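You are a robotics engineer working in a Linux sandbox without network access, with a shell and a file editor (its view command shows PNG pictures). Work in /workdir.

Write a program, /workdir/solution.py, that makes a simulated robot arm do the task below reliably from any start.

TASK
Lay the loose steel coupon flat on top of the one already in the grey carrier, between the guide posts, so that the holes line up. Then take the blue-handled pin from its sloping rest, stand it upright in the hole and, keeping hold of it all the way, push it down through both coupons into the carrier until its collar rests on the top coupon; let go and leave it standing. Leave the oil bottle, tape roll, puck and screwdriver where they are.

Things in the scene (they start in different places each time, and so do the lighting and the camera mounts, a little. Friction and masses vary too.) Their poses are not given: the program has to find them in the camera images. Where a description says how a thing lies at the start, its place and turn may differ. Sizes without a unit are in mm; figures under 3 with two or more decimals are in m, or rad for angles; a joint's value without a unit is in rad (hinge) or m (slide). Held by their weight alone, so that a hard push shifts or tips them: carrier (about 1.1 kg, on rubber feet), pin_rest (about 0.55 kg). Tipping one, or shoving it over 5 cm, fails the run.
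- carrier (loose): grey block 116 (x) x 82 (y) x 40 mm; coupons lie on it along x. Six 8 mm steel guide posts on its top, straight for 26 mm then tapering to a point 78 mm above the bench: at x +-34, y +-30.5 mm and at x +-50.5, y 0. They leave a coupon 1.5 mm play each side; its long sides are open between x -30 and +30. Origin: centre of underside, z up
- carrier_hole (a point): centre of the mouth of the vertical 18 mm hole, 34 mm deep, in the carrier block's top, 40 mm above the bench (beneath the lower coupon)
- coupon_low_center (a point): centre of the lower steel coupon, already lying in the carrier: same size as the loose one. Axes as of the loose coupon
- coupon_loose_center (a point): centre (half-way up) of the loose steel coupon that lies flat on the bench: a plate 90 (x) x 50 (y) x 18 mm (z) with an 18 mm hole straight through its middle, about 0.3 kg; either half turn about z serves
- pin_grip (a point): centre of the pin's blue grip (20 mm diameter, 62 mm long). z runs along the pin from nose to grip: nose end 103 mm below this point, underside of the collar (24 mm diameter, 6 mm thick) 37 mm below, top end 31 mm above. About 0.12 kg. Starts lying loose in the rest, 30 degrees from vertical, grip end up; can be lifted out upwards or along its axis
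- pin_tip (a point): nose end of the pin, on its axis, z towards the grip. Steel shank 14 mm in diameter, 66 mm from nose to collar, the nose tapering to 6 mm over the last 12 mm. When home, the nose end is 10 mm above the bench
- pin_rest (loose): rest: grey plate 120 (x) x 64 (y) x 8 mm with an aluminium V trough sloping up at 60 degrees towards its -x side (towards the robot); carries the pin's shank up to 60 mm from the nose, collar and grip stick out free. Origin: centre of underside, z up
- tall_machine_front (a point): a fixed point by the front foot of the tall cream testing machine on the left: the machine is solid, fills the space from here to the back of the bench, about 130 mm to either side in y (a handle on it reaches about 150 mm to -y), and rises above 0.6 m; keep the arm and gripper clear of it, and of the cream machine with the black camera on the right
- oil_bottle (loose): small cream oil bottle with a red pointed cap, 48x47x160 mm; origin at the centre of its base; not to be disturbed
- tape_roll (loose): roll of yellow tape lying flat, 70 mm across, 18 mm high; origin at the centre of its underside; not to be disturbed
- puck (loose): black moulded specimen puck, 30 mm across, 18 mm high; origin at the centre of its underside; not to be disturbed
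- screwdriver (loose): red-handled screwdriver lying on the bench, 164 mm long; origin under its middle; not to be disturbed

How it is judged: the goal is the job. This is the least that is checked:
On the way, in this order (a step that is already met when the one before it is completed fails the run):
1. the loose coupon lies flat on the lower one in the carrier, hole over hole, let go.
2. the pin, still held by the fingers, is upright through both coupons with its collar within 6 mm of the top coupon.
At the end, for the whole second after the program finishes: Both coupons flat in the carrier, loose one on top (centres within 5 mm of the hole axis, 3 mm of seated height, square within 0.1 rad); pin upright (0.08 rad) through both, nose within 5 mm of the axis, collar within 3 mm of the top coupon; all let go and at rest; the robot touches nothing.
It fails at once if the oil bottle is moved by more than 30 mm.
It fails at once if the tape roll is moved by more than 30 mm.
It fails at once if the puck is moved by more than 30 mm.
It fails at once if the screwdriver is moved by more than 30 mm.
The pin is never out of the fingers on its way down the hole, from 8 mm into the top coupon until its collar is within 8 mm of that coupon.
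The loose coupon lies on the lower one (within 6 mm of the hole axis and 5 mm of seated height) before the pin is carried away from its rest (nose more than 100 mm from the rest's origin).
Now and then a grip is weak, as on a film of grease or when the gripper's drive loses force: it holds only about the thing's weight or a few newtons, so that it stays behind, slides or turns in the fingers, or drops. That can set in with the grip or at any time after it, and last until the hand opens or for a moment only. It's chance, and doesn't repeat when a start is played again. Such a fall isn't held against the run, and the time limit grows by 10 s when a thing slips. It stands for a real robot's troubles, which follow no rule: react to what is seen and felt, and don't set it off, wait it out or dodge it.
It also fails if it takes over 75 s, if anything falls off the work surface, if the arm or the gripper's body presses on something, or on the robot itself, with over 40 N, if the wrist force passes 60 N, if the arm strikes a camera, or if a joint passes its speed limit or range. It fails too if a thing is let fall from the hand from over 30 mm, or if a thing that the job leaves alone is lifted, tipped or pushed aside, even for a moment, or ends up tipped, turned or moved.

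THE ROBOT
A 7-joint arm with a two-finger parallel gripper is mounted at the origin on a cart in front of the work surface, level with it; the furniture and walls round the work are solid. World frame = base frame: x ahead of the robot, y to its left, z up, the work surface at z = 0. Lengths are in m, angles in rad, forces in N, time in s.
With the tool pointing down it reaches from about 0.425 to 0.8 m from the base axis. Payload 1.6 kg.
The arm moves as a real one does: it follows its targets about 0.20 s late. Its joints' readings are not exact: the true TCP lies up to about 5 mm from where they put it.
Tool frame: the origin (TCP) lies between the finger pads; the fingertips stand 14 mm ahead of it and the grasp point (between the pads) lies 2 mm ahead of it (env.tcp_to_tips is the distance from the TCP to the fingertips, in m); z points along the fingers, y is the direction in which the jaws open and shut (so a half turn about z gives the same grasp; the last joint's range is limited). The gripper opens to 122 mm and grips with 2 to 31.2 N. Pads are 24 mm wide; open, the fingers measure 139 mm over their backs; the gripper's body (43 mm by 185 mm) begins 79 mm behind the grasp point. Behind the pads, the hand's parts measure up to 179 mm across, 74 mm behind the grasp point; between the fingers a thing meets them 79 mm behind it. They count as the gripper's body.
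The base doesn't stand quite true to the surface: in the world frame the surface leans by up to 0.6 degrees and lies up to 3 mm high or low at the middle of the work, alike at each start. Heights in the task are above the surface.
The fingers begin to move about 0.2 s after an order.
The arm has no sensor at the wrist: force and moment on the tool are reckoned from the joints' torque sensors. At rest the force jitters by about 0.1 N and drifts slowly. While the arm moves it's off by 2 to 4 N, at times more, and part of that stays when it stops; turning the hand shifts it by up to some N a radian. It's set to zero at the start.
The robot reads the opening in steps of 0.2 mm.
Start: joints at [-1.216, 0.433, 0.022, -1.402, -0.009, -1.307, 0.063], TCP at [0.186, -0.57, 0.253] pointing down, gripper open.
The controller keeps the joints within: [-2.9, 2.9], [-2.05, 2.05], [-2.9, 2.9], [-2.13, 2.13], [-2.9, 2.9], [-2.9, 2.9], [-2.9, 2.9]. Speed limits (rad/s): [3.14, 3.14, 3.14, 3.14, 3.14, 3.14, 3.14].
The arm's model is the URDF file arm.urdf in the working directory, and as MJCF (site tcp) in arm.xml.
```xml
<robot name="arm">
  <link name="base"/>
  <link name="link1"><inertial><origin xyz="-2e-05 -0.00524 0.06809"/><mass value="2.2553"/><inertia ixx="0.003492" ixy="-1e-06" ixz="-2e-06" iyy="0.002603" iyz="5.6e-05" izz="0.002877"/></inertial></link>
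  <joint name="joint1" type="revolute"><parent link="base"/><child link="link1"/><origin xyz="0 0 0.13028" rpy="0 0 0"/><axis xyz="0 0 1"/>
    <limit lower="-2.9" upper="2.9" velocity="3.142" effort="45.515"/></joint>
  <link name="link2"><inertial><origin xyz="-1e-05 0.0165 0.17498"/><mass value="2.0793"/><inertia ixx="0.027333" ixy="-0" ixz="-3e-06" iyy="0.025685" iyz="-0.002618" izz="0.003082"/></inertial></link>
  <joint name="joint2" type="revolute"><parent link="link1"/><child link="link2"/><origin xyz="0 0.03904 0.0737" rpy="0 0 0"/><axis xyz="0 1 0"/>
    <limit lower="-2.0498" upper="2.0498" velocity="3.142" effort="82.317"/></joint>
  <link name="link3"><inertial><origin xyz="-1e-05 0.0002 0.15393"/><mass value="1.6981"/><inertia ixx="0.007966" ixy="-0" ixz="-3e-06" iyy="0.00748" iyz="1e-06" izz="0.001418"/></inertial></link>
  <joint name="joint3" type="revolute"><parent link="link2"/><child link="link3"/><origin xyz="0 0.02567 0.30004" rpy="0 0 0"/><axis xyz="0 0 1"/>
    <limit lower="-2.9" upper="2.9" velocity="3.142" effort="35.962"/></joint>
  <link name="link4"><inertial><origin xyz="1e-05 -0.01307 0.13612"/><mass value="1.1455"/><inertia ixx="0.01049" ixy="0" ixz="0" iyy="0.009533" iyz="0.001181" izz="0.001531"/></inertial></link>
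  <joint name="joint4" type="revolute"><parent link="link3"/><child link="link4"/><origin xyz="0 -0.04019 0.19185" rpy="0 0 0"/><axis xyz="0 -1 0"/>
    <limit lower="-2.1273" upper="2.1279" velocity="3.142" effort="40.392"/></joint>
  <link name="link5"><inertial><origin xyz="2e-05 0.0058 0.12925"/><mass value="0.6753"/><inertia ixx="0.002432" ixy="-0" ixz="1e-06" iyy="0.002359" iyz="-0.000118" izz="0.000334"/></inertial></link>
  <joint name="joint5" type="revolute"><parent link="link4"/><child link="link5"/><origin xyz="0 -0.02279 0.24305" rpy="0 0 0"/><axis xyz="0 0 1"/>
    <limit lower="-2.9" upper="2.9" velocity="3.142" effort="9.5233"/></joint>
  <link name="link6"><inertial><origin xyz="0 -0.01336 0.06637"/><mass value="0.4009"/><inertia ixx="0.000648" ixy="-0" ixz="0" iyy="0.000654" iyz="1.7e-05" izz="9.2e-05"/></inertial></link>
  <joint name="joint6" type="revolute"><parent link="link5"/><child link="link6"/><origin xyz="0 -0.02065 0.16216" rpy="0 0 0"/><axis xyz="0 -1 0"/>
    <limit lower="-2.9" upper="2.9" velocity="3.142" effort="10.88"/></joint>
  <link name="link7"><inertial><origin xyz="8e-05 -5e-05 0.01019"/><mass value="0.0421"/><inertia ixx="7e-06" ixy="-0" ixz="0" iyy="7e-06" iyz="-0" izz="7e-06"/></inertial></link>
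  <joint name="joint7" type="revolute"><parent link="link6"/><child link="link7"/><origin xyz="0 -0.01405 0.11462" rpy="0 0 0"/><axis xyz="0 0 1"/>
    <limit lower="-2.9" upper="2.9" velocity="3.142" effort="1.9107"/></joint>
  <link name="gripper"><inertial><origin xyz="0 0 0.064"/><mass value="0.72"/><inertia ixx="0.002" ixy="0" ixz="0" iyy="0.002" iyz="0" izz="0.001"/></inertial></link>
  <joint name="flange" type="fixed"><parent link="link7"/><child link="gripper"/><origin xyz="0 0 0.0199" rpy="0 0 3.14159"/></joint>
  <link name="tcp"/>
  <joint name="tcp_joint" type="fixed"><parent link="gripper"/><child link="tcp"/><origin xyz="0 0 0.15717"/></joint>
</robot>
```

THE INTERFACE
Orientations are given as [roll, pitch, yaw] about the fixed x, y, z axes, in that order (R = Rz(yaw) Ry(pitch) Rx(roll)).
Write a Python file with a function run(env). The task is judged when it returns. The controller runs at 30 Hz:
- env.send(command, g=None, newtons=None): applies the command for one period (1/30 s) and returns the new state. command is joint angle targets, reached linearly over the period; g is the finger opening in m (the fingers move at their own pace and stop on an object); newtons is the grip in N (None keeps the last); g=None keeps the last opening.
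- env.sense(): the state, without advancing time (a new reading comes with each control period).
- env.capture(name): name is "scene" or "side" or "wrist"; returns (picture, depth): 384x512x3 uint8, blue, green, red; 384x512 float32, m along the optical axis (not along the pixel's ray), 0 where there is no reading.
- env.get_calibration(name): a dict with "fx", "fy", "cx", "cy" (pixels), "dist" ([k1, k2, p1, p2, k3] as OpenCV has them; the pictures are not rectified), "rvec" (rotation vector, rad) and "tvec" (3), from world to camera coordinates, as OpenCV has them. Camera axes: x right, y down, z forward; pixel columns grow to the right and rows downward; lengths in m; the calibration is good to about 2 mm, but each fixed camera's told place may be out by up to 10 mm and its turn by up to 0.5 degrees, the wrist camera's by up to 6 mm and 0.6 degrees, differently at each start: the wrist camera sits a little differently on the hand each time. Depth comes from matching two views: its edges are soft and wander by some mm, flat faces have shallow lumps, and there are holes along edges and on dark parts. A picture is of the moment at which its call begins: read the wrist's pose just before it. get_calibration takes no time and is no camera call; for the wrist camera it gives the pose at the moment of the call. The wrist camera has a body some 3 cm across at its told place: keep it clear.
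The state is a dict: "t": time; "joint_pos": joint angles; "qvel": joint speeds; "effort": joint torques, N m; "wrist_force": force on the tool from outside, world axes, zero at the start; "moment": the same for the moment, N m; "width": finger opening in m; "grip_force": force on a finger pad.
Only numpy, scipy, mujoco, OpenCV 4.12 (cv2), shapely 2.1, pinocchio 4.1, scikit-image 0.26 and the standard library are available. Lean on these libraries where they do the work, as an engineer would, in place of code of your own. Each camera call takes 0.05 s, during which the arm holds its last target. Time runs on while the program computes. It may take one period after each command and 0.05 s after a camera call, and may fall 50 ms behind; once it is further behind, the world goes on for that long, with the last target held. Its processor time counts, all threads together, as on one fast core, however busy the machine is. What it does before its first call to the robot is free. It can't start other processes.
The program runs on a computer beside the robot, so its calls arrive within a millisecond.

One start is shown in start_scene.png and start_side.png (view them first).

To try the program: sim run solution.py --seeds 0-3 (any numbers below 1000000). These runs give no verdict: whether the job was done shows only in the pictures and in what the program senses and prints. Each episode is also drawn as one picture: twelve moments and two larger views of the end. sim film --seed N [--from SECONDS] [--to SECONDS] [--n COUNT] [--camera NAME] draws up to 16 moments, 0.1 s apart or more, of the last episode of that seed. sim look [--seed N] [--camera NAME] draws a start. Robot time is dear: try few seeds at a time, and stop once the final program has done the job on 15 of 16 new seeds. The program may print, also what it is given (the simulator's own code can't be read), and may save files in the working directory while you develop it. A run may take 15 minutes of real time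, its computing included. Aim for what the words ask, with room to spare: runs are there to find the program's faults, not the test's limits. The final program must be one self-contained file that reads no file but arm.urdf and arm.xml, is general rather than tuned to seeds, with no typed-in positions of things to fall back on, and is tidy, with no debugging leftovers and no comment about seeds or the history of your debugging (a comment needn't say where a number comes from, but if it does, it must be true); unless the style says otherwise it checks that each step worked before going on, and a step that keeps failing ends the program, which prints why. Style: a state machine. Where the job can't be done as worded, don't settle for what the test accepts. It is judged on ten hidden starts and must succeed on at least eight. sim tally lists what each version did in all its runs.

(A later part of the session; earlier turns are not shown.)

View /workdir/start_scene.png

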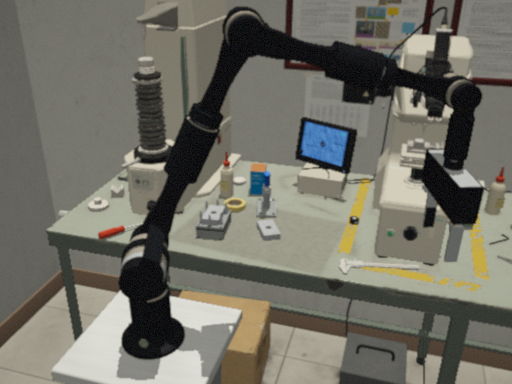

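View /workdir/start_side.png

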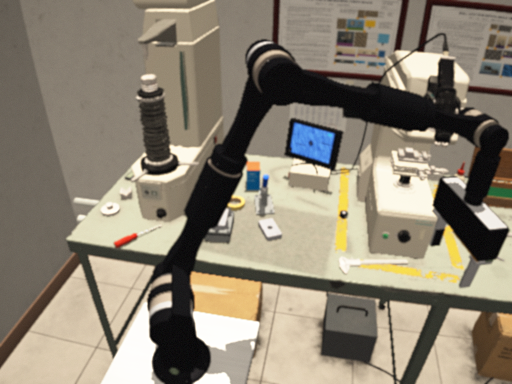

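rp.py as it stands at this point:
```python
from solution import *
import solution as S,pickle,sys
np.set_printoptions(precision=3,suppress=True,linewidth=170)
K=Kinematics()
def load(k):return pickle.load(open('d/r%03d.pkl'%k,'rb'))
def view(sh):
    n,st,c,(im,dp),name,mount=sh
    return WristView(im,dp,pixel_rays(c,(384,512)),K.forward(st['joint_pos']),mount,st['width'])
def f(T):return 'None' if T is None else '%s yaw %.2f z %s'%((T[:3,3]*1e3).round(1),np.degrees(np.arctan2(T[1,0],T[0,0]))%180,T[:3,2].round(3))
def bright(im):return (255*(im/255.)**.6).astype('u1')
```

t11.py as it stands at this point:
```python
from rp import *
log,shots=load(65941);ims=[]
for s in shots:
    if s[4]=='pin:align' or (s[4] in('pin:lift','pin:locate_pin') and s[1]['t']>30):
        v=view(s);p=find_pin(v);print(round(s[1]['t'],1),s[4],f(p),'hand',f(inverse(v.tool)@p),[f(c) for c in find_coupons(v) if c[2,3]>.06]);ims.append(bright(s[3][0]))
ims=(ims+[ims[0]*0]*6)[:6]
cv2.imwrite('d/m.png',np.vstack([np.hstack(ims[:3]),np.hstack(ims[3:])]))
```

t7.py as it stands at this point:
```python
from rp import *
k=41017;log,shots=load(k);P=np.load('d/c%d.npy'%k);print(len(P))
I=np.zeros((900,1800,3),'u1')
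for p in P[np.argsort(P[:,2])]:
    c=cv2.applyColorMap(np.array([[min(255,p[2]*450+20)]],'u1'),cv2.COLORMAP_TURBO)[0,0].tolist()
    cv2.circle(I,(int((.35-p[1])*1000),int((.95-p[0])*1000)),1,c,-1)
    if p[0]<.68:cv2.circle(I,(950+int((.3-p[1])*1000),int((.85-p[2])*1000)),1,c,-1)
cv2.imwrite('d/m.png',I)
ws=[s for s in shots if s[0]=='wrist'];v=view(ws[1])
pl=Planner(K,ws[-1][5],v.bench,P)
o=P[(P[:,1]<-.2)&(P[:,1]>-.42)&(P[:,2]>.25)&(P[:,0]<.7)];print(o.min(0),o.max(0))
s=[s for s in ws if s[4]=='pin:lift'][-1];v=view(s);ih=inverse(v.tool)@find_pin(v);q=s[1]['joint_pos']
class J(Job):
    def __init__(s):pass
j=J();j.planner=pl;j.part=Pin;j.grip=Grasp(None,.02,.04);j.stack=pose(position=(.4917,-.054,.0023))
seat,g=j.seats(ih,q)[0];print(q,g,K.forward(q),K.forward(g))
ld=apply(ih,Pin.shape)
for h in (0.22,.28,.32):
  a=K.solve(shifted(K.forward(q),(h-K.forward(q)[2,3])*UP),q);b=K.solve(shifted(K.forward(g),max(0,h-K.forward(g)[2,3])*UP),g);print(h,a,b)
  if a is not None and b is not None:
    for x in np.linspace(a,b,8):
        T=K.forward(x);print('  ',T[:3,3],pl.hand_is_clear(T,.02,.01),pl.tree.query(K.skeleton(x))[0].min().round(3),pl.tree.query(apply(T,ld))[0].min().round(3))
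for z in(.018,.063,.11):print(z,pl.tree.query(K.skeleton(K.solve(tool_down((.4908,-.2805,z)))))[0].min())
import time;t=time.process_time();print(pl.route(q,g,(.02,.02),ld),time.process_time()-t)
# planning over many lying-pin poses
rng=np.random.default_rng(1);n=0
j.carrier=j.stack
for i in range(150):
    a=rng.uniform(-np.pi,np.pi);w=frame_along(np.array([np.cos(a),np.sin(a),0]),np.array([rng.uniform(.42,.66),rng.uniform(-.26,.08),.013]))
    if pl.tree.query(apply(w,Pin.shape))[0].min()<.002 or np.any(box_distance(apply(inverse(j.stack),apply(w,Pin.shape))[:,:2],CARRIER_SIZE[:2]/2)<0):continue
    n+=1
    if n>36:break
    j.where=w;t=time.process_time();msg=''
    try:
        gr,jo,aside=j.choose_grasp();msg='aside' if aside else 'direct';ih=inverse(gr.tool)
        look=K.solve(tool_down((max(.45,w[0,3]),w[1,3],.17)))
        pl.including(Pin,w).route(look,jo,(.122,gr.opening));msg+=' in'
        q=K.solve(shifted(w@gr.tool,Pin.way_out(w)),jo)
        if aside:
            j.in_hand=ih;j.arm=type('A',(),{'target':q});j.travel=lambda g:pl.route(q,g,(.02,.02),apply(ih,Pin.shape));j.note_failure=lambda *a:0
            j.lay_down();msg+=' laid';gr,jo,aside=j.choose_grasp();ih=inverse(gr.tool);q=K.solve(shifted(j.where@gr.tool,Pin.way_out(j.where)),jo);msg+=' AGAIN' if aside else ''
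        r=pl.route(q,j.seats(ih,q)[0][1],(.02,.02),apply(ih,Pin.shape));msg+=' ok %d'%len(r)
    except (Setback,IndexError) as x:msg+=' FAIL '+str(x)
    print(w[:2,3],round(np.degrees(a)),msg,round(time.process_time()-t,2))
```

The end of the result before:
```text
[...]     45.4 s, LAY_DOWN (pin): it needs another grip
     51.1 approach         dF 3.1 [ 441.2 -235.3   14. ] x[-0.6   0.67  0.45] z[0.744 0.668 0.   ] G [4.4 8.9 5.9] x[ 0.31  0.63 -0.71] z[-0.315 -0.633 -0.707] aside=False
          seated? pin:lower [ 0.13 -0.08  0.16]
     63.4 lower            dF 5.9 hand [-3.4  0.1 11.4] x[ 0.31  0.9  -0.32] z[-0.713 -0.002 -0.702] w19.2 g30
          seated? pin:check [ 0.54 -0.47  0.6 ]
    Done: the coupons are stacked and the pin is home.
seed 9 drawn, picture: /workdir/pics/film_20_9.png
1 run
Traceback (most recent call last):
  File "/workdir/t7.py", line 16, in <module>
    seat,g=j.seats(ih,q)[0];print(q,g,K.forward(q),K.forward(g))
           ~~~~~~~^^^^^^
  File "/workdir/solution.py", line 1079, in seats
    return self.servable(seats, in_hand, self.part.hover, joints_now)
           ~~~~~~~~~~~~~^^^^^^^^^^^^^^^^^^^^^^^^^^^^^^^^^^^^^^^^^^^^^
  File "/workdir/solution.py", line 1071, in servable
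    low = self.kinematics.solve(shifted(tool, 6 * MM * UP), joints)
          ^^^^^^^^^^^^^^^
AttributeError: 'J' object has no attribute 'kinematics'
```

```bash
cd /workdir; sed -i 's/^j=J();j.planner=pl;/j=J();j.kinematics=K;j.planner=pl;/' t7.py; python t7.py | tail -36 | awk '{$1=$2="";print}' | grep -v " ok "; cat > t14.py <<'E'
from rp import *
import time
class J(Job):
    def __init__(s):pass
rng=np.random.default_rng(2)
for k,car in((2766,(.4917,-.054,.0023,-.08)),(59231,(.5383,-.0533,.003,.17))):
  log,shots=load(k);P=np.load('d/c%d.npy'%k);ws=[s for s in shots if s[0]=='wrist'];v=view(ws[1])
  pin=find_pin(view([s for s in ws if s[4]=='pin:locate_pin'][0]))
  j=J();j.kinematics=K;j.part=Coupon;j.carrier=offset(*car[:3])@turn('z',car[3]);pl=j.planner=Planner(K,ws[-1][5],v.bench,P).including(Pin,pin)
  for i in range(22):
    w=offset(rng.uniform(.41,.55),rng.uniform(-.31,-.18),0)@turn('z',rng.uniform(-.7,.7));w[2,3]=.009-apply(inverse(v.bench),w[:3,3])[2]
    if pl.tree.query(apply(w,Coupon.shape))[0].min()<.02:continue
    j.where=w;t=time.process_time();msg=''
    try:
        g,jo,aside=j.choose_grasp();ih=inverse(g.tool);msg='aside' if aside else 'tilt %d x%.1f'%(np.degrees(angle_between(g.tool[:3,2],-UP)),(w@g.tool)[0,0])
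        r0=pl.including(Coupon,w).route(K.solve(tool_down((car[0]-.067,car[1],.14),car[3])),jo,(.122,g.opening))
        q=K.solve(shifted(w@g.tool,Coupon.way_out(w)),jo)
        r=pl.route(q,j.seats(ih,q)[0][1],(.05,.05),apply(ih,Coupon.shape));msg+=' ok %d %d'%(len(r0),len(r))+str([round(float(K.forward(x)[2,3]),2) for x in r])
    except (Setback,IndexError) as x:msg+=' FAIL '+str(x)
    print(w[:2,3],round(np.degrees(np.arctan2(w[1,0],w[0,0]))),msg,round(time.process_time()-t,2))
E
python t14.py; wc -l solution.py; grep -n "^class \|^def \|    def " solution.py | awk -F'[ (]+' '{print $2,$3}' | sort | uniq -d
```

```text
  -79 direct in FAIL there is no clear way for the arm 0.53
  100 aside FAIL there is no clear way for the arm 1.01
  93 aside FAIL there is no clear way for the arm 0.91
  123 aside in laid AGAIN FAIL list index out of range 3.38
  -0.254] -43 aside FAIL there is no clear way for the arm 0.31
[ 0.447 -0.271] 25 tilt 0 x0.9 ok 1 2[0.12, 0.12] 0.07
[ 0.423 -0.232] 18 tilt 0 x0.9 ok 1 2[0.12, 0.12] 0.06
[ 0.436 -0.303] -18 tilt 0 x1.0 ok 1 2[0.12, 0.12] 0.06
[ 0.502 -0.237] -28 tilt 0 x0.9 ok 2 2[0.12, 0.12] 0.08
[ 0.471 -0.223] -6 tilt 0 x1.0 ok 2 2[0.12, 0.12] 0.07
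[ 0.499 -0.184] 15 tilt 0 x1.0 ok 2 2[0.12, 0.12] 0.08
[ 0.465 -0.286] -12 tilt 0 x1.0 ok 1 2[0.12, 0.12] 0.06
[ 0.482 -0.194] 22 tilt 0 x0.9 ok 2 2[0.12, 0.12] 0.08
[ 0.455 -0.19 ] -2 tilt 0 x1.0 ok 2 2[0.12, 0.12] 0.06
[ 0.507 -0.296] -32 tilt 0 x0.9 ok 1 2[0.11, 0.12] 0.1
[ 0.438 -0.195] 14 tilt 0 x1.0 ok 2 2[0.12, 0.12] 0.07
[ 0.529 -0.226] -7 tilt 0 x1.0 ok 2 2[0.12, 0.12] 0.08
[ 0.482 -0.233] 29 tilt 0 x0.9 ok 2 2[0.12, 0.12] 0.08
[ 0.471 -0.194] 9 tilt 0 x1.0 ok 2 2[0.12, 0.12] 0.08
[ 0.526 -0.245] 15 tilt 0 x1.0 ok 1 2[0.12, 0.12] 0.07
[ 0.457 -0.242] -23 tilt 0 x0.9 ok 1 2[0.12, 0.12] 0.07
[ 0.474 -0.193] 27 tilt 0 x0.9 ok 2 2[0.12, 0.12] 0.08
[ 0.464 -0.183] 7 tilt 0 x1.0 ok 2 2[0.12, 0.12] 0.08
[ 0.517 -0.257] -24 tilt 0 x0.9 ok 1 2[0.1, 0.12] 0.11
[ 0.434 -0.286] 8 tilt 0 x1.0 ok 1 2[0.12, 0.12] 0.07
[ 0.424 -0.251] -1 tilt 0 x1.0 ok 1 2[0.12, 0.12] 0.06
[ 0.497 -0.244] 35 tilt 0 x0.8 ok 1 2[0.12, 0.12] 0.07
[ 0.515 -0.235] 9 tilt 0 x1.0 ok 2 2[0.12, 0.12] 0.08
[ 0.481 -0.185] -22 tilt 0 x0.9 ok 2 2[0.12, 0.12] 0.07
[ 0.506 -0.238] -37 tilt 0 x0.8 ok 2 2[0.12, 0.12] 0.07
[ 0.451 -0.189] 23 tilt 0 x0.9 ok 1 2[0.12, 0.12] 0.07
[ 0.412 -0.271] -39 tilt 0 x0.8 ok 1 2[0.12, 0.12] 0.06
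[ 0.526 -0.296] -35 tilt 12 x0.8 ok 1 3[0.13, 0.13, 0.13] 0.1
[ 0.547 -0.252] -15 tilt 12 x0.9 ok 2 3[0.19, 0.19, 0.13] 0.09
[ 0.417 -0.259] -11 tilt 0 x1.0 ok 1 2[0.12, 0.12] 0.06
[ 0.483 -0.309] -28 tilt 0 x0.9 ok 1 2[0.09, 0.12] 0.11
[ 0.439 -0.253] -16 tilt 0 x1.0 ok 1 2[0.12, 0.12] 0.07
[ 0.496 -0.273] 33 tilt 0 x0.8 ok 1 2[0.09, 0.12] 0.1
[ 0.545 -0.302] -23 tilt 12 x0.9 ok 1 2[0.11, 0.13] 0.17
[ 0.489 -0.21 ] -35 tilt 0 x0.8 ok 2 2[0.12, 0.12] 0.07
[ 0.436 -0.251] 14 tilt 0 x1.0 ok 1 2[0.12, 0.12] 0.06
[ 0.417 -0.183] 9 tilt 0 x1.0 ok 1 2[0.12, 0.12] 0.06
[ 0.422 -0.277] 10 tilt 0 x1.0 ok 1 2[0.12, 0.12] 0.06
[ 0.464 -0.252] 24 tilt 0 x0.9 ok 1 2[0.12, 0.12] 0.06
[ 0.525 -0.239] 23 tilt 0 x0.9 ok 2 3[0.12, 0.14, 0.12] 0.12
[ 0.467 -0.183] 8 tilt 0 x1.0 ok 1 2[0.12, 0.12] 0.06
1373 solution.py
def __init__
def distance_to
def error
def find
def grasps
def lay_downs
def local
def seats
def way_out
```

```bash
cd /workdir; awk 'length>100' solution.py; sed -n '600,1373p' solution.py
```

```text
        """Check a straight move in joint space; load is the held part's points in the tool frame."""
            via = (first + last) / 2 + spread * generator.normal(0, (0.3, 0.2, 0, 0.25, 0.4, 0.4, 0.6))
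            self.surroundings[~seen | (self.surroundings[:, 2] > ABOVE_LOOSE_THINGS)], points[high]])
        guess = centre + along * axis - 7 * MM * (sight - axis * (axis @ sight))
        fits.append(fit_pin(frame_along(axis, guess), [(grip, [PIN_GRIP])]))
    pin, misfit = min(fits, key=lambda fit: fit[1])
    return pin if misfit < 1.2 * MM else None


def find_pin(view, around=None):
    """Pose of the pin, if its grip is in view (and near a given point), or None."""
    for points in blue_grips(view):
        if around is None or np.linalg.norm(points.mean(axis=0) - around) < 0.08:
            grip = thinned(points, 250)
            pin = fit_grip(view, grip)
            if pin is not None:
                break
    else:
        return None

    # The nose is at the end where steel is seen; that steel then sharpens the fit.
    others = view.points[view.things & (view.hsv[..., 1] < 90)]
    others = thinned(others[np.linalg.norm(others - pin[:3, 3], axis=1) < 0.1], 4000)
    steel_parts = [PIN_COLLAR, PIN_SHANK]

    def steel_on(candidate, tolerance):
        # Points level with the collar's underside may belong to what it rests on.
        clear = np.abs(apply(inverse(candidate), others)[:, 2] - PIN_COLLAR[1]) > 3 * MM
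        return others[clear & (np.abs(pin_distance(candidate, others, steel_parts)) < tolerance)]

    pin = max((pin, pin @ turn("x", np.pi)),
              key=lambda candidate: len(steel_on(candidate, 4 * MM)) + 10 * candidate[2, 2])
    for tolerance in (3 * MM, 1.5 * MM):
        steel = steel_on(pin, tolerance)
        if len(steel) > 20:
            pin = fit_pin(pin, [(grip, [PIN_GRIP]), (thinned(steel, 150), steel_parts)])[0]
    return pin


# ---------------------------------------------------------------- the two parts

# The tool's pose in the part's frame, the width held, and the opening to come in with.
Grasp = namedtuple("Grasp", "tool width opening")


def best_first(options):
    """Grasps from (cost, tool, width) options; a narrow opening is a second choice."""
    grasps = [(cost + extra, Grasp(tool, width, width + 2 * gap)) for cost, tool, width in options
              for gap, extra in ((JAW_GAP, 0.0), (4 * MM, 0.6))]
    return [grasp for _, grasp in sorted(grasps, key=lambda pair: pair[0])]


class Coupon:
    """How the loose coupon is found, gripped and put in its place."""

    name = "coupon"
    stand_off = 45 * MM             # of the tool, before a grasp
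    hover = 45 * MM                 # above its seat, when carried there
    entry = 25 * MM                 # above its seat, just clear of the posts
    shape = np.array(list(itertools.product(*(
        np.linspace(-size / 2, size / 2, count) for size, count in zip(COUPON_SIZE, (13, 7, 2))))))

    @staticmethod
    def distance_to(coupon, points):
        return box_distance(apply(inverse(coupon), points), COUPON_SIZE / 2)

    @staticmethod
    def find(view, guess):
        """The coupon near a guess, with its axes' signs as in the guess, or None."""
        for any_face in (False, True):
            found = [coupon for coupon in find_coupons(view, guess[:3, 3], any_face)
                     if distance(coupon, guess) < 16 * MM]
            if found:
                coupon = min(found, key=lambda candidate: distance(candidate, guess))
                return min((coupon, *(coupon @ turn(axis, np.pi) for axis in "xyz")),
                           key=lambda option: np.linalg.norm(rotation_between(option, guess)))
        return None

    @staticmethod
    def grasps(coupon):
        """Grasps across its width, then across its length, the best first."""
        options = []
        for across, spin, tilt, along, depth in itertools.product(
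                (False, True), (0, np.pi), np.radians([0, 12, -12, 25, -25, 45, -45, 65, -65]),
                (0, 10 * MM, -10 * MM), (0, 5 * MM)):
            # The lowest corner of the fingertips stays 3.5 mm above the coupon's underside.
            corner = FINGER_TIP * np.cos(tilt) + FINGER_HALF_WIDTH * abs(np.sin(tilt))
            height = corner + 3.5 * MM + depth - COUPON_SIZE[2] / 2
            tool = (turn("z", spin + across * np.pi / 2)
                    @ tool_down((along, 0, height), 0, tilt))
            in_world = coupon @ tool
            inward = in_world[:2, 0] @ unit(coupon[:2, 3]) < 0
            lean = angle_between(in_world[:3, 2], -UP)
            cost = 3 * across + abs(tilt) + lean + 0.7 * inward + 40 * abs(along) + 100 * depth
            if lean < 1.0:
                options.append((cost, tool, COUPON_SIZE[0 if across else 1]))
        return best_first(options)

    @staticmethod
    def way_out(coupon):
        return 25 * MM * UP

    @staticmethod
    def seats(carrier, in_hand):
        """The coupon's poses in the carrier, if the hand can put it there as it is held."""
        if abs(in_hand[1, 1]) < 0.9:            # the fingers must be on the open, long sides
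            return []
        seat = carrier @ offset(z=CARRIER_SIZE[2] + 1.5 * COUPON_SIZE[2])
        flip = turn("x", np.pi if in_hand[2, 2] > 0 else 0)
        return [seat @ turn("z", spin) @ flip for spin in (0, np.pi)]

    @staticmethod
    def lay_downs(spot, bearing, in_hand):
        """Poses flat on the bench from which it is easily picked up again."""
        flip = turn("x", np.pi if in_hand[2, 2] > 0 else 0)
        return [offset(*spot) @ offset(z=COUPON_SIZE[2] / 2) @ turn("z", bearing + spin) @ flip
                for spin in np.radians([0, 180, 45, -45, 135, -135])]

    @staticmethod
    def error(coupon, seat):
        """How far off its seat it is: sideways, upwards and in angle."""
        x, y, z = coupon[:3, 3] - seat[:3, 3]
        skew = min(angle_between(coupon[:3, 0], sign * seat[:3, 0]) for sign in (1, -1))
        tilt = min(angle_between(coupon[:3, 2], sign * seat[:3, 2]) for sign in (1, -1))
        return np.hypot(x, y), z, max(skew, tilt)


class Pin:
    """How the pin is found, gripped and put in its place."""

    name = "pin"
    stand_off = 68 * MM             # of the tool, before a grasp
    hover = 110 * MM                # above its seat, when carried there
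    entry = 73 * MM                 # above its seat, the nose just clear of the top coupon
    shape = np.array([(radius * np.cos(angle), radius * np.sin(angle), z)
                      for radius, low, high in (PIN_GRIP, PIN_COLLAR, PIN_SHANK)
                      for z in np.linspace(low, high, 8) for angle in np.arange(8) * np.pi / 4]
                     + [PIN_NOSE])

    @staticmethod
    def distance_to(pin, points):
        return pin_distance(pin, points, [PIN_GRIP, PIN_COLLAR, (PIN_SHANK[0], PIN_NOSE[2], 0)])

    @staticmethod
    def find(view, guess):
        """The pin near a guess, turned about its axis as the guess is, or None."""
        pin = find_pin(view, guess[:3, 3])
        return None if pin is None else frame_along(pin[:3, 2], pin[:3, 3], guess[:3, 0])

    @staticmethod
    def grasps(pin):
        """Grasps on its grip, then on its shank, the best first."""
        # Rolls about the pin are counted from where the jaws are level.
        outward = np.append(unit(pin[:2, 3]), 0)
        level = inverse(pin) @ frame_along(pin[:3, 2], pin[:3, 3],
                                           UP if pin[2, 2] < 0.96 else outward)
        # A place is how far along the pin the fingers aim, and how far short they stop.
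        places = np.array([(-8, 0), (4, 0), (-8, 7), (4, 7), (-4, 14), (10, 14), (22, 7), (31, 7),
                           *itertools.product((-54, -66, -78, -90), (8, 12))]) * MM
        options = []
        for roll, slant in itertools.product(
                np.radians([0, 25, -25, 60, -60, 90, -90, 155, -155, 180]),
                np.radians([0, 20, -20, 45, -45, 60, -60, 90, -90])):
            # With a positive slant the nose points to the camera's side of the fingers.
            aim = level @ tool_down((0, 0, 0), roll, -slant)
            lean = angle_between((pin @ aim)[:3, 2], -UP)
            cost = (abs(slant) * (1.5 if slant > 0 else 1.8) + 0.5 * lean
                    + abs((pin @ aim)[2, 1]) + 0.1 * abs(roll))
            for along, short in places if lean < 0.9 else ():
                on_shank = along < PIN_COLLAR[1]
                if short * abs(np.sin(slant)) > 12.5 * MM or (on_shank and abs(slant) < 1.5):
                    continue
                options.append((cost + 20 * abs(along + 8 * MM) + 20 * short,
                                offset(z=along) @ aim @ offset(z=-short),
                                2 * (PIN_SHANK if on_shank else PIN_GRIP)[0]))
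        return best_first(options)

    @staticmethod
    def way_out(pin):
        """Along its axis out of the rest or the hole; straight up if it is lying."""
        if pin[2, 2] < 0.8:
            return 35 * MM * UP
        nose_height = apply(pin, PIN_NOSE)[2]
        return pin[:3, 2] * max(20 * MM, (0.115 - nose_height) / pin[2, 2]) + 4 * MM * UP

    @staticmethod
    def seats(carrier, in_hand):
        """The pin's poses in the hole, if it is held by its grip and the camera can see it in."""
        if (inverse(in_hand)[2, 3] < PIN_GRIP[1]
                or angle_between(-in_hand[:3, 2], UP) > np.radians(68)):
            return []
        seat = carrier @ offset(z=CARRIER_SIZE[2] + 2 * COUPON_SIZE[2] - PIN_COLLAR[1])
        return [seat @ turn("z", spin) for spin in np.arange(16) * np.pi / 8]

    @staticmethod
    def lay_downs(spot, bearing, in_hand):
        """Poses lying on the bench, the nose towards the robot or to one side."""
        hand_side = frame_along(in_hand[:3, 2], in_hand[:3, 3], -UP)
        return [frame_along(turn("z", bearing + spin)[:3, 0], spot + PIN_COLLAR[0] * UP, UP)
                @ inverse(hand_side) @ in_hand for spin in np.radians([0, 35, -35, 70, -70])]

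    @staticmethod
    def error(pin, seat):
        """How far off its seat it is: sideways at the nose, upwards and in angle."""
        x, y, z = apply(inverse(seat), apply(pin, PIN_NOSE)) - PIN_NOSE
        return np.hypot(x, y), z, angle_between(pin[:3, 2], seat[:3, 2])


def is_seated(part, where, seat):
    sideways, height, angle = part.error(where, seat)
    return sideways < 4.5 * MM and abs(height) < 2.5 * MM and angle < 0.075


# ---------------------------------------------------------------- planning

class Planner:
    """Checks poses and routes against a point cloud of what stands on the bench."""

    def __init__(self, kinematics, mount, bench, points):
        self.kinematics, self.bench, self.points = kinematics, bench, points
        self.camera_box = (mount[:3, 3] - (0.015, 0, 0), np.array([0.033, 0.018, 0.018]))
        self.tree = cKDTree(points)

    def with_points(self, points):
        planner = copy.copy(self)
        planner.points, planner.tree = points, cKDTree(points)
        return planner

    def without(self, part, where):
        return self.with_points(self.points[part.distance_to(where, self.points) > 6 * MM])

    def including(self, part, where):
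        return self.with_points(np.vstack([self.points, apply(where, part.shape)]))

    def hand_is_clear(self, tool, openings, margin=1.5 * MM):
        """The margin is the fingers'; the gripper's body and the camera get 8 mm more."""
        over_bench = inverse(self.bench) @ tool
        near = self.tree.query_ball_point(apply(tool, np.array([0.0, 0.0, -0.08])), 0.16)
        local = apply(inverse(tool), self.points[near])
        for (centre, half), extra in zip(hand_boxes(openings) + [self.camera_box], (0, 0, 8, 8)):
            lowest = apply(over_bench, centre)[2] - np.abs(over_bench[2, :3]) @ half
            gap = box_distance(local - centre, half).min(initial=lowest + MM)
            if gap < margin + extra * MM:
                return False
        return True

    def arm_is_clear(self, joints):
        links = self.kinematics.skeleton(joints)
        gaps = self.tree.query(links, distance_upper_bound=LINK_CLEARANCE)[0]
        return np.isinf(gaps).all() and links[:, 2].min() > LINK_CLEARANCE

    def room(self, joints):
        """Spare room round the links and the gripper's body; more than 40 mm counts as 40."""
        centre, half = hand_boxes(0.0)[2]
        local = apply(inverse(self.kinematics.forward(joints)), self.points)
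        to_links = self.tree.query(self.kinematics.skeleton(joints), distance_upper_bound=0.15)[0]
        return min(box_distance(local - centre, half).min(), to_links.min() - LINK_CLEARANCE, 0.04)

    def reach(self, tools, opening):
        """Joints for the first of a run of nearby tool poses, if all are clear and in reach."""
        if not all(self.hand_is_clear(tool, opening) for tool in tools):
            return None
        first = self.kinematics.solve(tools[0])
        if first is None:
            return None
        for tool in tools:
            joints = self.kinematics.solve(tool, first)
            if joints is None or abs(joints[5]) < 0.2 or not self.arm_is_clear(joints):
                return None
        return first

    def leg_is_clear(self, first, last, openings, load, margin):
        """Check a straight move in joint space; load is the held part's points in the tool frame."""
        forward = self.kinematics.forward
        length = distance(forward(first), forward(last)) + 0.1 * np.abs(last - first).max()
        steps = np.linspace(first, last, 2 + int(length / 0.012))[1:-1]
        if not all(map(self.arm_is_clear, steps)):
            return False
        for tool in map(forward, steps):
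            if load is not None:
                held = apply(tool, load)
                gaps = self.tree.query(held, distance_upper_bound=margin)[0]
                if min(gaps.min(), apply(inverse(self.bench), held)[:, 2].min()) < margin:
                    return False
            if not self.hand_is_clear(tool, openings, margin):
                return False
        return True

    def route(self, start, goal, openings, load=None):
        """Joint positions leading up, over and down to the goal, by a detour if need be.

        The fingers go from the first opening to the second on the way.
        """
        def raised(joints, height, opening):
            tool = self.kinematics.forward(joints)
            if tool[2, 3] > height - 10 * MM:
                return joints
            above = self.kinematics.solve(shifted(tool, (height - tool[2, 3]) * UP), joints)
            if above is None or not self.leg_is_clear(joints, above, opening, load, 0.5 * MM):
                return None
            return above

        def is_clear(*stops):
            return all(self.leg_is_clear(first, last, openings, load, 10 * MM)
                       for first, last in zip(stops, stops[1:]))

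        def without_repeats(stops):
< truncated lines 308-476 >
...min(self.planner.room(joints), self.planner.room(low))
                cost = np.linalg.norm(joints - joints_now) + abs(joints[6]) - 80 * room
                options.append((cost, goal, joints))
        return [option[1:] for option in sorted(options, key=lambda option: option[0])]

    def seats(self, in_hand, joints_now):
        seats = self.part.seats(self.stack if self.part is Pin else self.carrier, in_hand)
        return self.servable(seats, in_hand, self.part.hover, joints_now)

    def lay_downs(self, in_hand, joints_now):
        for spot in self.planner.free_spots(self.where[:3, 3]):
            goals = self.part.lay_downs(spot, np.arctan2(spot[1], spot[0]), in_hand)
            yield from self.servable(goals, in_hand, 30 * MM, joints_now)

    def grasps(self, where):
        """(grasp, joints just short of it) for the grasps that are clear and in reach."""
        for grip in self.part.grasps(where):
            tool = where @ grip.tool
            if self.planner.hand_is_clear(tool, grip.opening):
                tools = [tool @ offset(z=-back * self.part.stand_off) for back in (1, 0.5, 0)]
                joints = self.planner.reach(tools + [shifted(tool, self.part.way_out(where))],
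                                            grip.opening)
                if joints is not None:
                    yield grip, joints

    def choose_grasp(self):
        """(grasp, joints, aside): the best that lets the part be seated, or else moved aside."""
        possible = []
        for grip, joints in self.grasps(self.where):
            if self.seats(inverse(grip.tool), joints):
                return grip, joints, False
            possible.append((grip, joints))
        for grip, joints in possible:
            if any(self.lay_downs(inverse(grip.tool), joints)):
                return grip, joints, True
        raise Setback("there is no way to grip it where it lies")

    def land(self, tool, axis):
        """Come down an axis to a tool pose and creep a little past it; True if it touched."""
        if (self.arm.tool[:3, 3] - tool[:3, 3]) @ axis > 5 * MM:
            if not self.arm.line(shifted(tool, 3 * MM * axis), 0.035, settle=False):
                return True
        return not self.arm.line(shifted(tool, -2 * MM * axis), 0.008, SEAT_FORCE)

    def let_go(self):
        """Open the fingers a little and draw them back, upwards if the arm's reach demands."""
        opening = max(self.arm.width + 8 * MM, self.grip.opening)
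        self.in_hand = self.grip = None
        self.arm.move_fingers(opening)
        tool, length = self.arm.tool, self.part.stand_off + 10 * MM
        for rise in (0.0, 0.5, 1.0):
            goal = shifted(tool, length * unit(rise * UP - (1 - rise) * tool[:3, 2]))
            if self.kinematics.solve(goal, self.arm.target) is not None:
                if not self.arm.line(goal, 0.15, BUMP_FORCE):
                    raise Setback("the fingers caught on something")
                return

    # -- states

    def start(self):
        """Draw the hand in, swing it over the work and correct the wrist camera."""
        self.surroundings = self.cameras.surroundings()
        self.planner = Planner(self.kinematics, self.cameras.mount, np.eye(4), self.surroundings)
        goal = self.SURVEY_POSES[0]
        bearing = self.arm.target[0] + 0.25 - np.arctan2(goal[1, 3], goal[0, 3])
        drawn_in = self.kinematics.solve(turn("z", bearing) @ goal)
        self.arm.sweep([drawn_in, self.kinematics.solve(goal)])
        self.cameras.correct_mount()
        self.surroundings = np.vstack([self.surroundings, self.cameras.surroundings()])
        return State.SURVEY

    def survey(self):
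        """Look over the whole work, and carry on from however things are found."""
        views = []
        least = 3 if self.carrier is None else 2
        self.where = self.stack = self.pin_seen_at = None
        for tool in self.SURVEY_POSES:
            self.travel(self.kinematics.solve(tool), FULL_OPENING)
            views.append(self.cameras.wrist())
            self.take_stock(views[-1])
            if len(views) >= least and self.what_is_missing() is None:
                break
        if self.what_is_missing() == "loose coupon":
            self.where = self.loose_among(
                [coupon for view in views for coupon in find_coupons(view, any_face=True)])

        # The wrist camera's points replace the coarser ones; what is high up does not move.
        seen = np.any([view.covers(self.surroundings) for view in views], axis=0)
        points = voxels(np.vstack([view.obstacles() for view in views]), 3 * MM, 1)
        high = points[:, 2] > ABOVE_LOOSE_THINGS
        self.surroundings = np.vstack([
            self.surroundings[~seen | (self.surroundings[:, 2] > ABOVE_LOOSE_THINGS)], points[high]])
        self.planner = Planner(self.kinematics, self.cameras.mount, views[0].bench,
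                               np.vstack([points[~high], self.surroundings]))
        if self.what_is_missing() is not None:
            raise Setback(f"the {self.what_is_missing()} is not seen")
        self.part = Coupon if self.stack is None else Pin
        return State.MEASURE_CARRIER if self.stack is None else State.LOCATE_PIN

    def take_stock(self, view):
        """Note what a survey view adds to what is known."""
        pin = find_pin(view)
        if pin is not None:
            self.pin_seen_at = pin[:3, 3]
        coupons = find_coupons(view)
        carrier = self.level_coupon(view, coupons, 1)
        if carrier is not None and (self.carrier is None
                                    or distance(carrier, self.carrier) > 7 * MM):
            self.carrier, self.carrier_measured = carrier, False
        if self.carrier is not None and self.stack is None:
            self.stack = self.stack_under(view)
        if self.where is None:
            self.where = self.loose_among(coupons)

    def loose_among(self, coupons):
        """The first of some coupon poses that is not the lower coupon's, or None."""
        if self.carrier is None:
            return next((coupon for coupon in coupons if coupon[2, 3] < COUPON_SIZE[2]), None)
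        lower = self.carrier @ offset(z=CARRIER_SIZE[2] + COUPON_SIZE[2] / 2)
        return next((coupon for coupon in coupons if distance(coupon, lower) > 12 * MM), None)

    def what_is_missing(self):
        needs = {"carrier": self.carrier, "pin": self.pin_seen_at,
                 "loose coupon": self.where if self.stack is None else self.stack}
        return next((name for name, found in needs.items() if found is None), None)

    def measure_carrier(self):
        """Measure the carrier from close by, with the hand turned as it will be to load it."""
        view = self.look_down_on(self.carrier[:3, 3], self.carrier_yaw(), 0.14)
        carrier = find_carrier(view, self.carrier)
        if carrier is not None:
            self.carrier, self.carrier_measured = carrier, True
        if not self.carrier_measured:
            raise Setback("the carrier's outline is not seen")
        return State.APPROACH

    def locate_pin(self):
        """Measure the pin from a little beyond it, where its side is seen."""
        point = self.pin_seen_at
        bearing = np.arctan2(point[1], point[0])
        view = self.look_down_on(point + 0.05 * turn("z", bearing)[:3, 0], bearing, 0.1)
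        self.where = find_pin(view, point)
        if self.where is None:
            raise Setback("the pin is not seen from close by")
        return State.APPROACH

    def approach(self):
        """Choose a grasp and bring the open fingers to just short of it."""
        self.planner = self.planner.without(self.part, self.where)
        self.grip, joints, self.aside = self.choose_grasp()
        self.travel(joints, self.grip.opening, self.planner.including(self.part, self.where))
        return State.GRASP

    def grasp(self):
        """Take a last look, move in and close the fingers."""
        where = self.part.find(self.cameras.wrist(), self.where)
        if where is None or np.linalg.norm(rotation_between(where, self.where)) > 0.25:
            raise Setback("it is not where it was seen")
        self.where = where
        tool = where @ self.grip.tool
        if not (self.arm.line(tool @ offset(z=8 * MM - self.part.stand_off), 0.1, settle=False)
                and self.arm.line(tool, 0.06)):
            raise Setback("the fingers were stopped on the way in")
        self.arm.move_fingers(0.0)
        if abs(self.arm.width - self.grip.width) > 4 * MM:
            raise Setback(f"the fingers closed to {self.arm.width / MM:.0f} mm")
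        self.arm.held_width = self.arm.width
        self.in_hand = inverse(self.grip.tool)
        if self.arm.state["grip_force"] < GRIP_FORCE / 2:
            return self.note_failure(State.GRASP, "the grip feels weak", State.PUT_BACK)
        if not self.aside:
            self.measure_in_hand()
        return State.LIFT

    def lift(self):
        """Lift it free and see that it came along."""
        lifted = shifted(self.arm.tool, self.part.way_out(self.where))
        if not self.arm.line(lifted, 0.1, BUMP_FORCE, ramp=0.6):
            return self.note_failure(State.LIFT, "it is caught", State.PUT_BACK)
        if self.aside:              # it may be out of the camera's sight; the grip is watched
            return State.LAY_DOWN
        slid = self.measure_in_hand()[1]
        if slid > 5 * MM:
            return self.note_failure(State.LIFT, f"it slid {slid / MM:.0f} mm", State.PUT_BACK)
        return State.CARRY

    def put_back(self):
        """Return it the way it came, to be gripped afresh."""
        way = unit(self.part.way_out(self.where))
        out = ((self.arm.tool @ self.in_hand)[:3, 3] - self.where[:3, 3]) @ way
        tool = self.where @ inverse(self.in_hand)
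        if self.arm.line(shifted(tool, max(out, 0) * way), 0.08, settle=False):
            self.land(tool, way)
        self.let_go()
        return State.APPROACH

    def carry(self):
        """Bring it over its seat."""
        seats = self.seats(self.in_hand, self.arm.target)
        if not seats:
            return State.LAY_DOWN
        self.seat, joints = seats[0]
        self.travel(joints)
        return State.ALIGN

    def align(self):
        """Steer the part, as it is seen in the hand, to just above its way in."""
        for tolerance in np.array([1.2, 1.2, 1.6, 2.0]) * MM:
            view, slid = self.measure_in_hand()
            if self.part is Pin:
                stack = self.stack_under(view)
                if stack is not None:
                    self.seat, self.stack = stack @ inverse(self.stack) @ self.seat, stack
            entry = shifted(self.seat, self.part.entry * self.stack_axis())
            sideways, height, angle = self.part.error(view.tool @ self.in_hand, entry)
            if sideways < tolerance and abs(height) < 3 * MM and angle < 0.025:
                return State.LOWER
            if slid > 10 * MM and not self.servable([self.seat], self.in_hand, self.part.entry,
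                                                    self.arm.target):
                return self.note_failure(State.ALIGN, "it has turned in the fingers", State.CARRY)
            if not self.arm.line(entry @ inverse(self.in_hand), 0.08):
                raise Setback("it touched something above the carrier")
        raise Setback("it does not come into line")

    def stack_axis(self):
        return (self.stack if self.part is Pin else self.carrier)[:3, 2]

    def lower(self):
        """Go down until it is felt to land, and see that it has landed on its seat."""
        axis = self.stack_axis()
        for _ in range(3):
            touched = self.land(self.seat @ inverse(self.in_hand), axis)
            expected = self.in_hand
            view, _ = self.measure_in_hand()
            where = view.tool @ self.in_hand
            if is_seated(self.part, where, self.seat):
                ran_ahead = ((view.tool @ expected)[:3, 3] - where[:3, 3]) @ axis
                if self.part is Coupon or ran_ahead < 6 * MM:
                    return State.RELEASE
                self.where = where      # the pin must be held all the way down: do it again
                return self.note_failure(State.LOWER, "it slid down by itself", State.PUT_BACK)
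            if touched:
                break
        height = self.part.error(where, self.seat)[1]
        self.arm.line(shifted(self.arm.tool, (self.part.entry - height) * axis), 0.08, BUMP_FORCE)
        retry = State.TAKE_BACK if self.failures[self.part, State.LOWER] == 1 else State.ALIGN
        return self.note_failure(State.LOWER, f"it stopped {height / MM:.0f} mm short", retry)

    def release(self):
        self.let_go()
        return State.CHECK

    def check(self):
        """See that the part, let go, sits as it should."""
        view = self.cameras.wrist()
        where = self.part.find(view, self.seat)
        if where is None or not is_seated(self.part, where, self.seat):
            raise Setback("it is not seen seated")
        if self.part is Pin:
            return State.DONE
        self.part, self.stack = Pin, self.stack_under(view)
        if self.stack is None:
            raise Setback("the top coupon is not seen in the carrier")
        return State.LOCATE_PIN

    def lay_down(self):
        """It cannot be seated as it is held: lay it on a free spot, to be gripped anew."""
        options = list(itertools.islice(self.lay_downs(self.in_hand, self.arm.target), 8))
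        if not options:
            raise Setback("it can be neither seated nor laid flat as it is held")
        handy = (option for option in options
                 if any(self.seats(inverse(grip.tool), joints)
                        for grip, joints in itertools.islice(self.grasps(option[0]), 3)))
        spot, joints = next(handy, options[0])
        self.travel(joints)
        self.where = spot
        return self.note_failure(State.LAY_DOWN, "it needs another grip", State.PUT_BACK)

    def take_back(self):
        """Carry it back to where it was picked up, and start over."""
        tool = shifted(self.where @ inverse(self.in_hand), self.part.way_out(self.where))
        joints = self.planner.reach([tool], self.arm.width)
        if joints is None:
            raise Setback("it cannot be put back as it is held")
        self.travel(joints)
        self.put_back()
        return State.SURVEY

    def recover(self):
        """Set down whatever is still in the fingers, and draw back for a new survey."""
        if self.arm.held_width is not None:
            tool = self.arm.tool
            lowest = apply(inverse(self.planner.bench) @ tool, np.vstack(
                [apply(self.in_hand, self.part.shape), (FINGER_TIP + 3 * MM) * UP]))[:, 2].min()
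            self.land(shifted(tool, -lowest * UP), UP)
        if self.grip is not None:
            self.let_go()
        return State.SURVEY


def run(env):
    Job(env).run()
```

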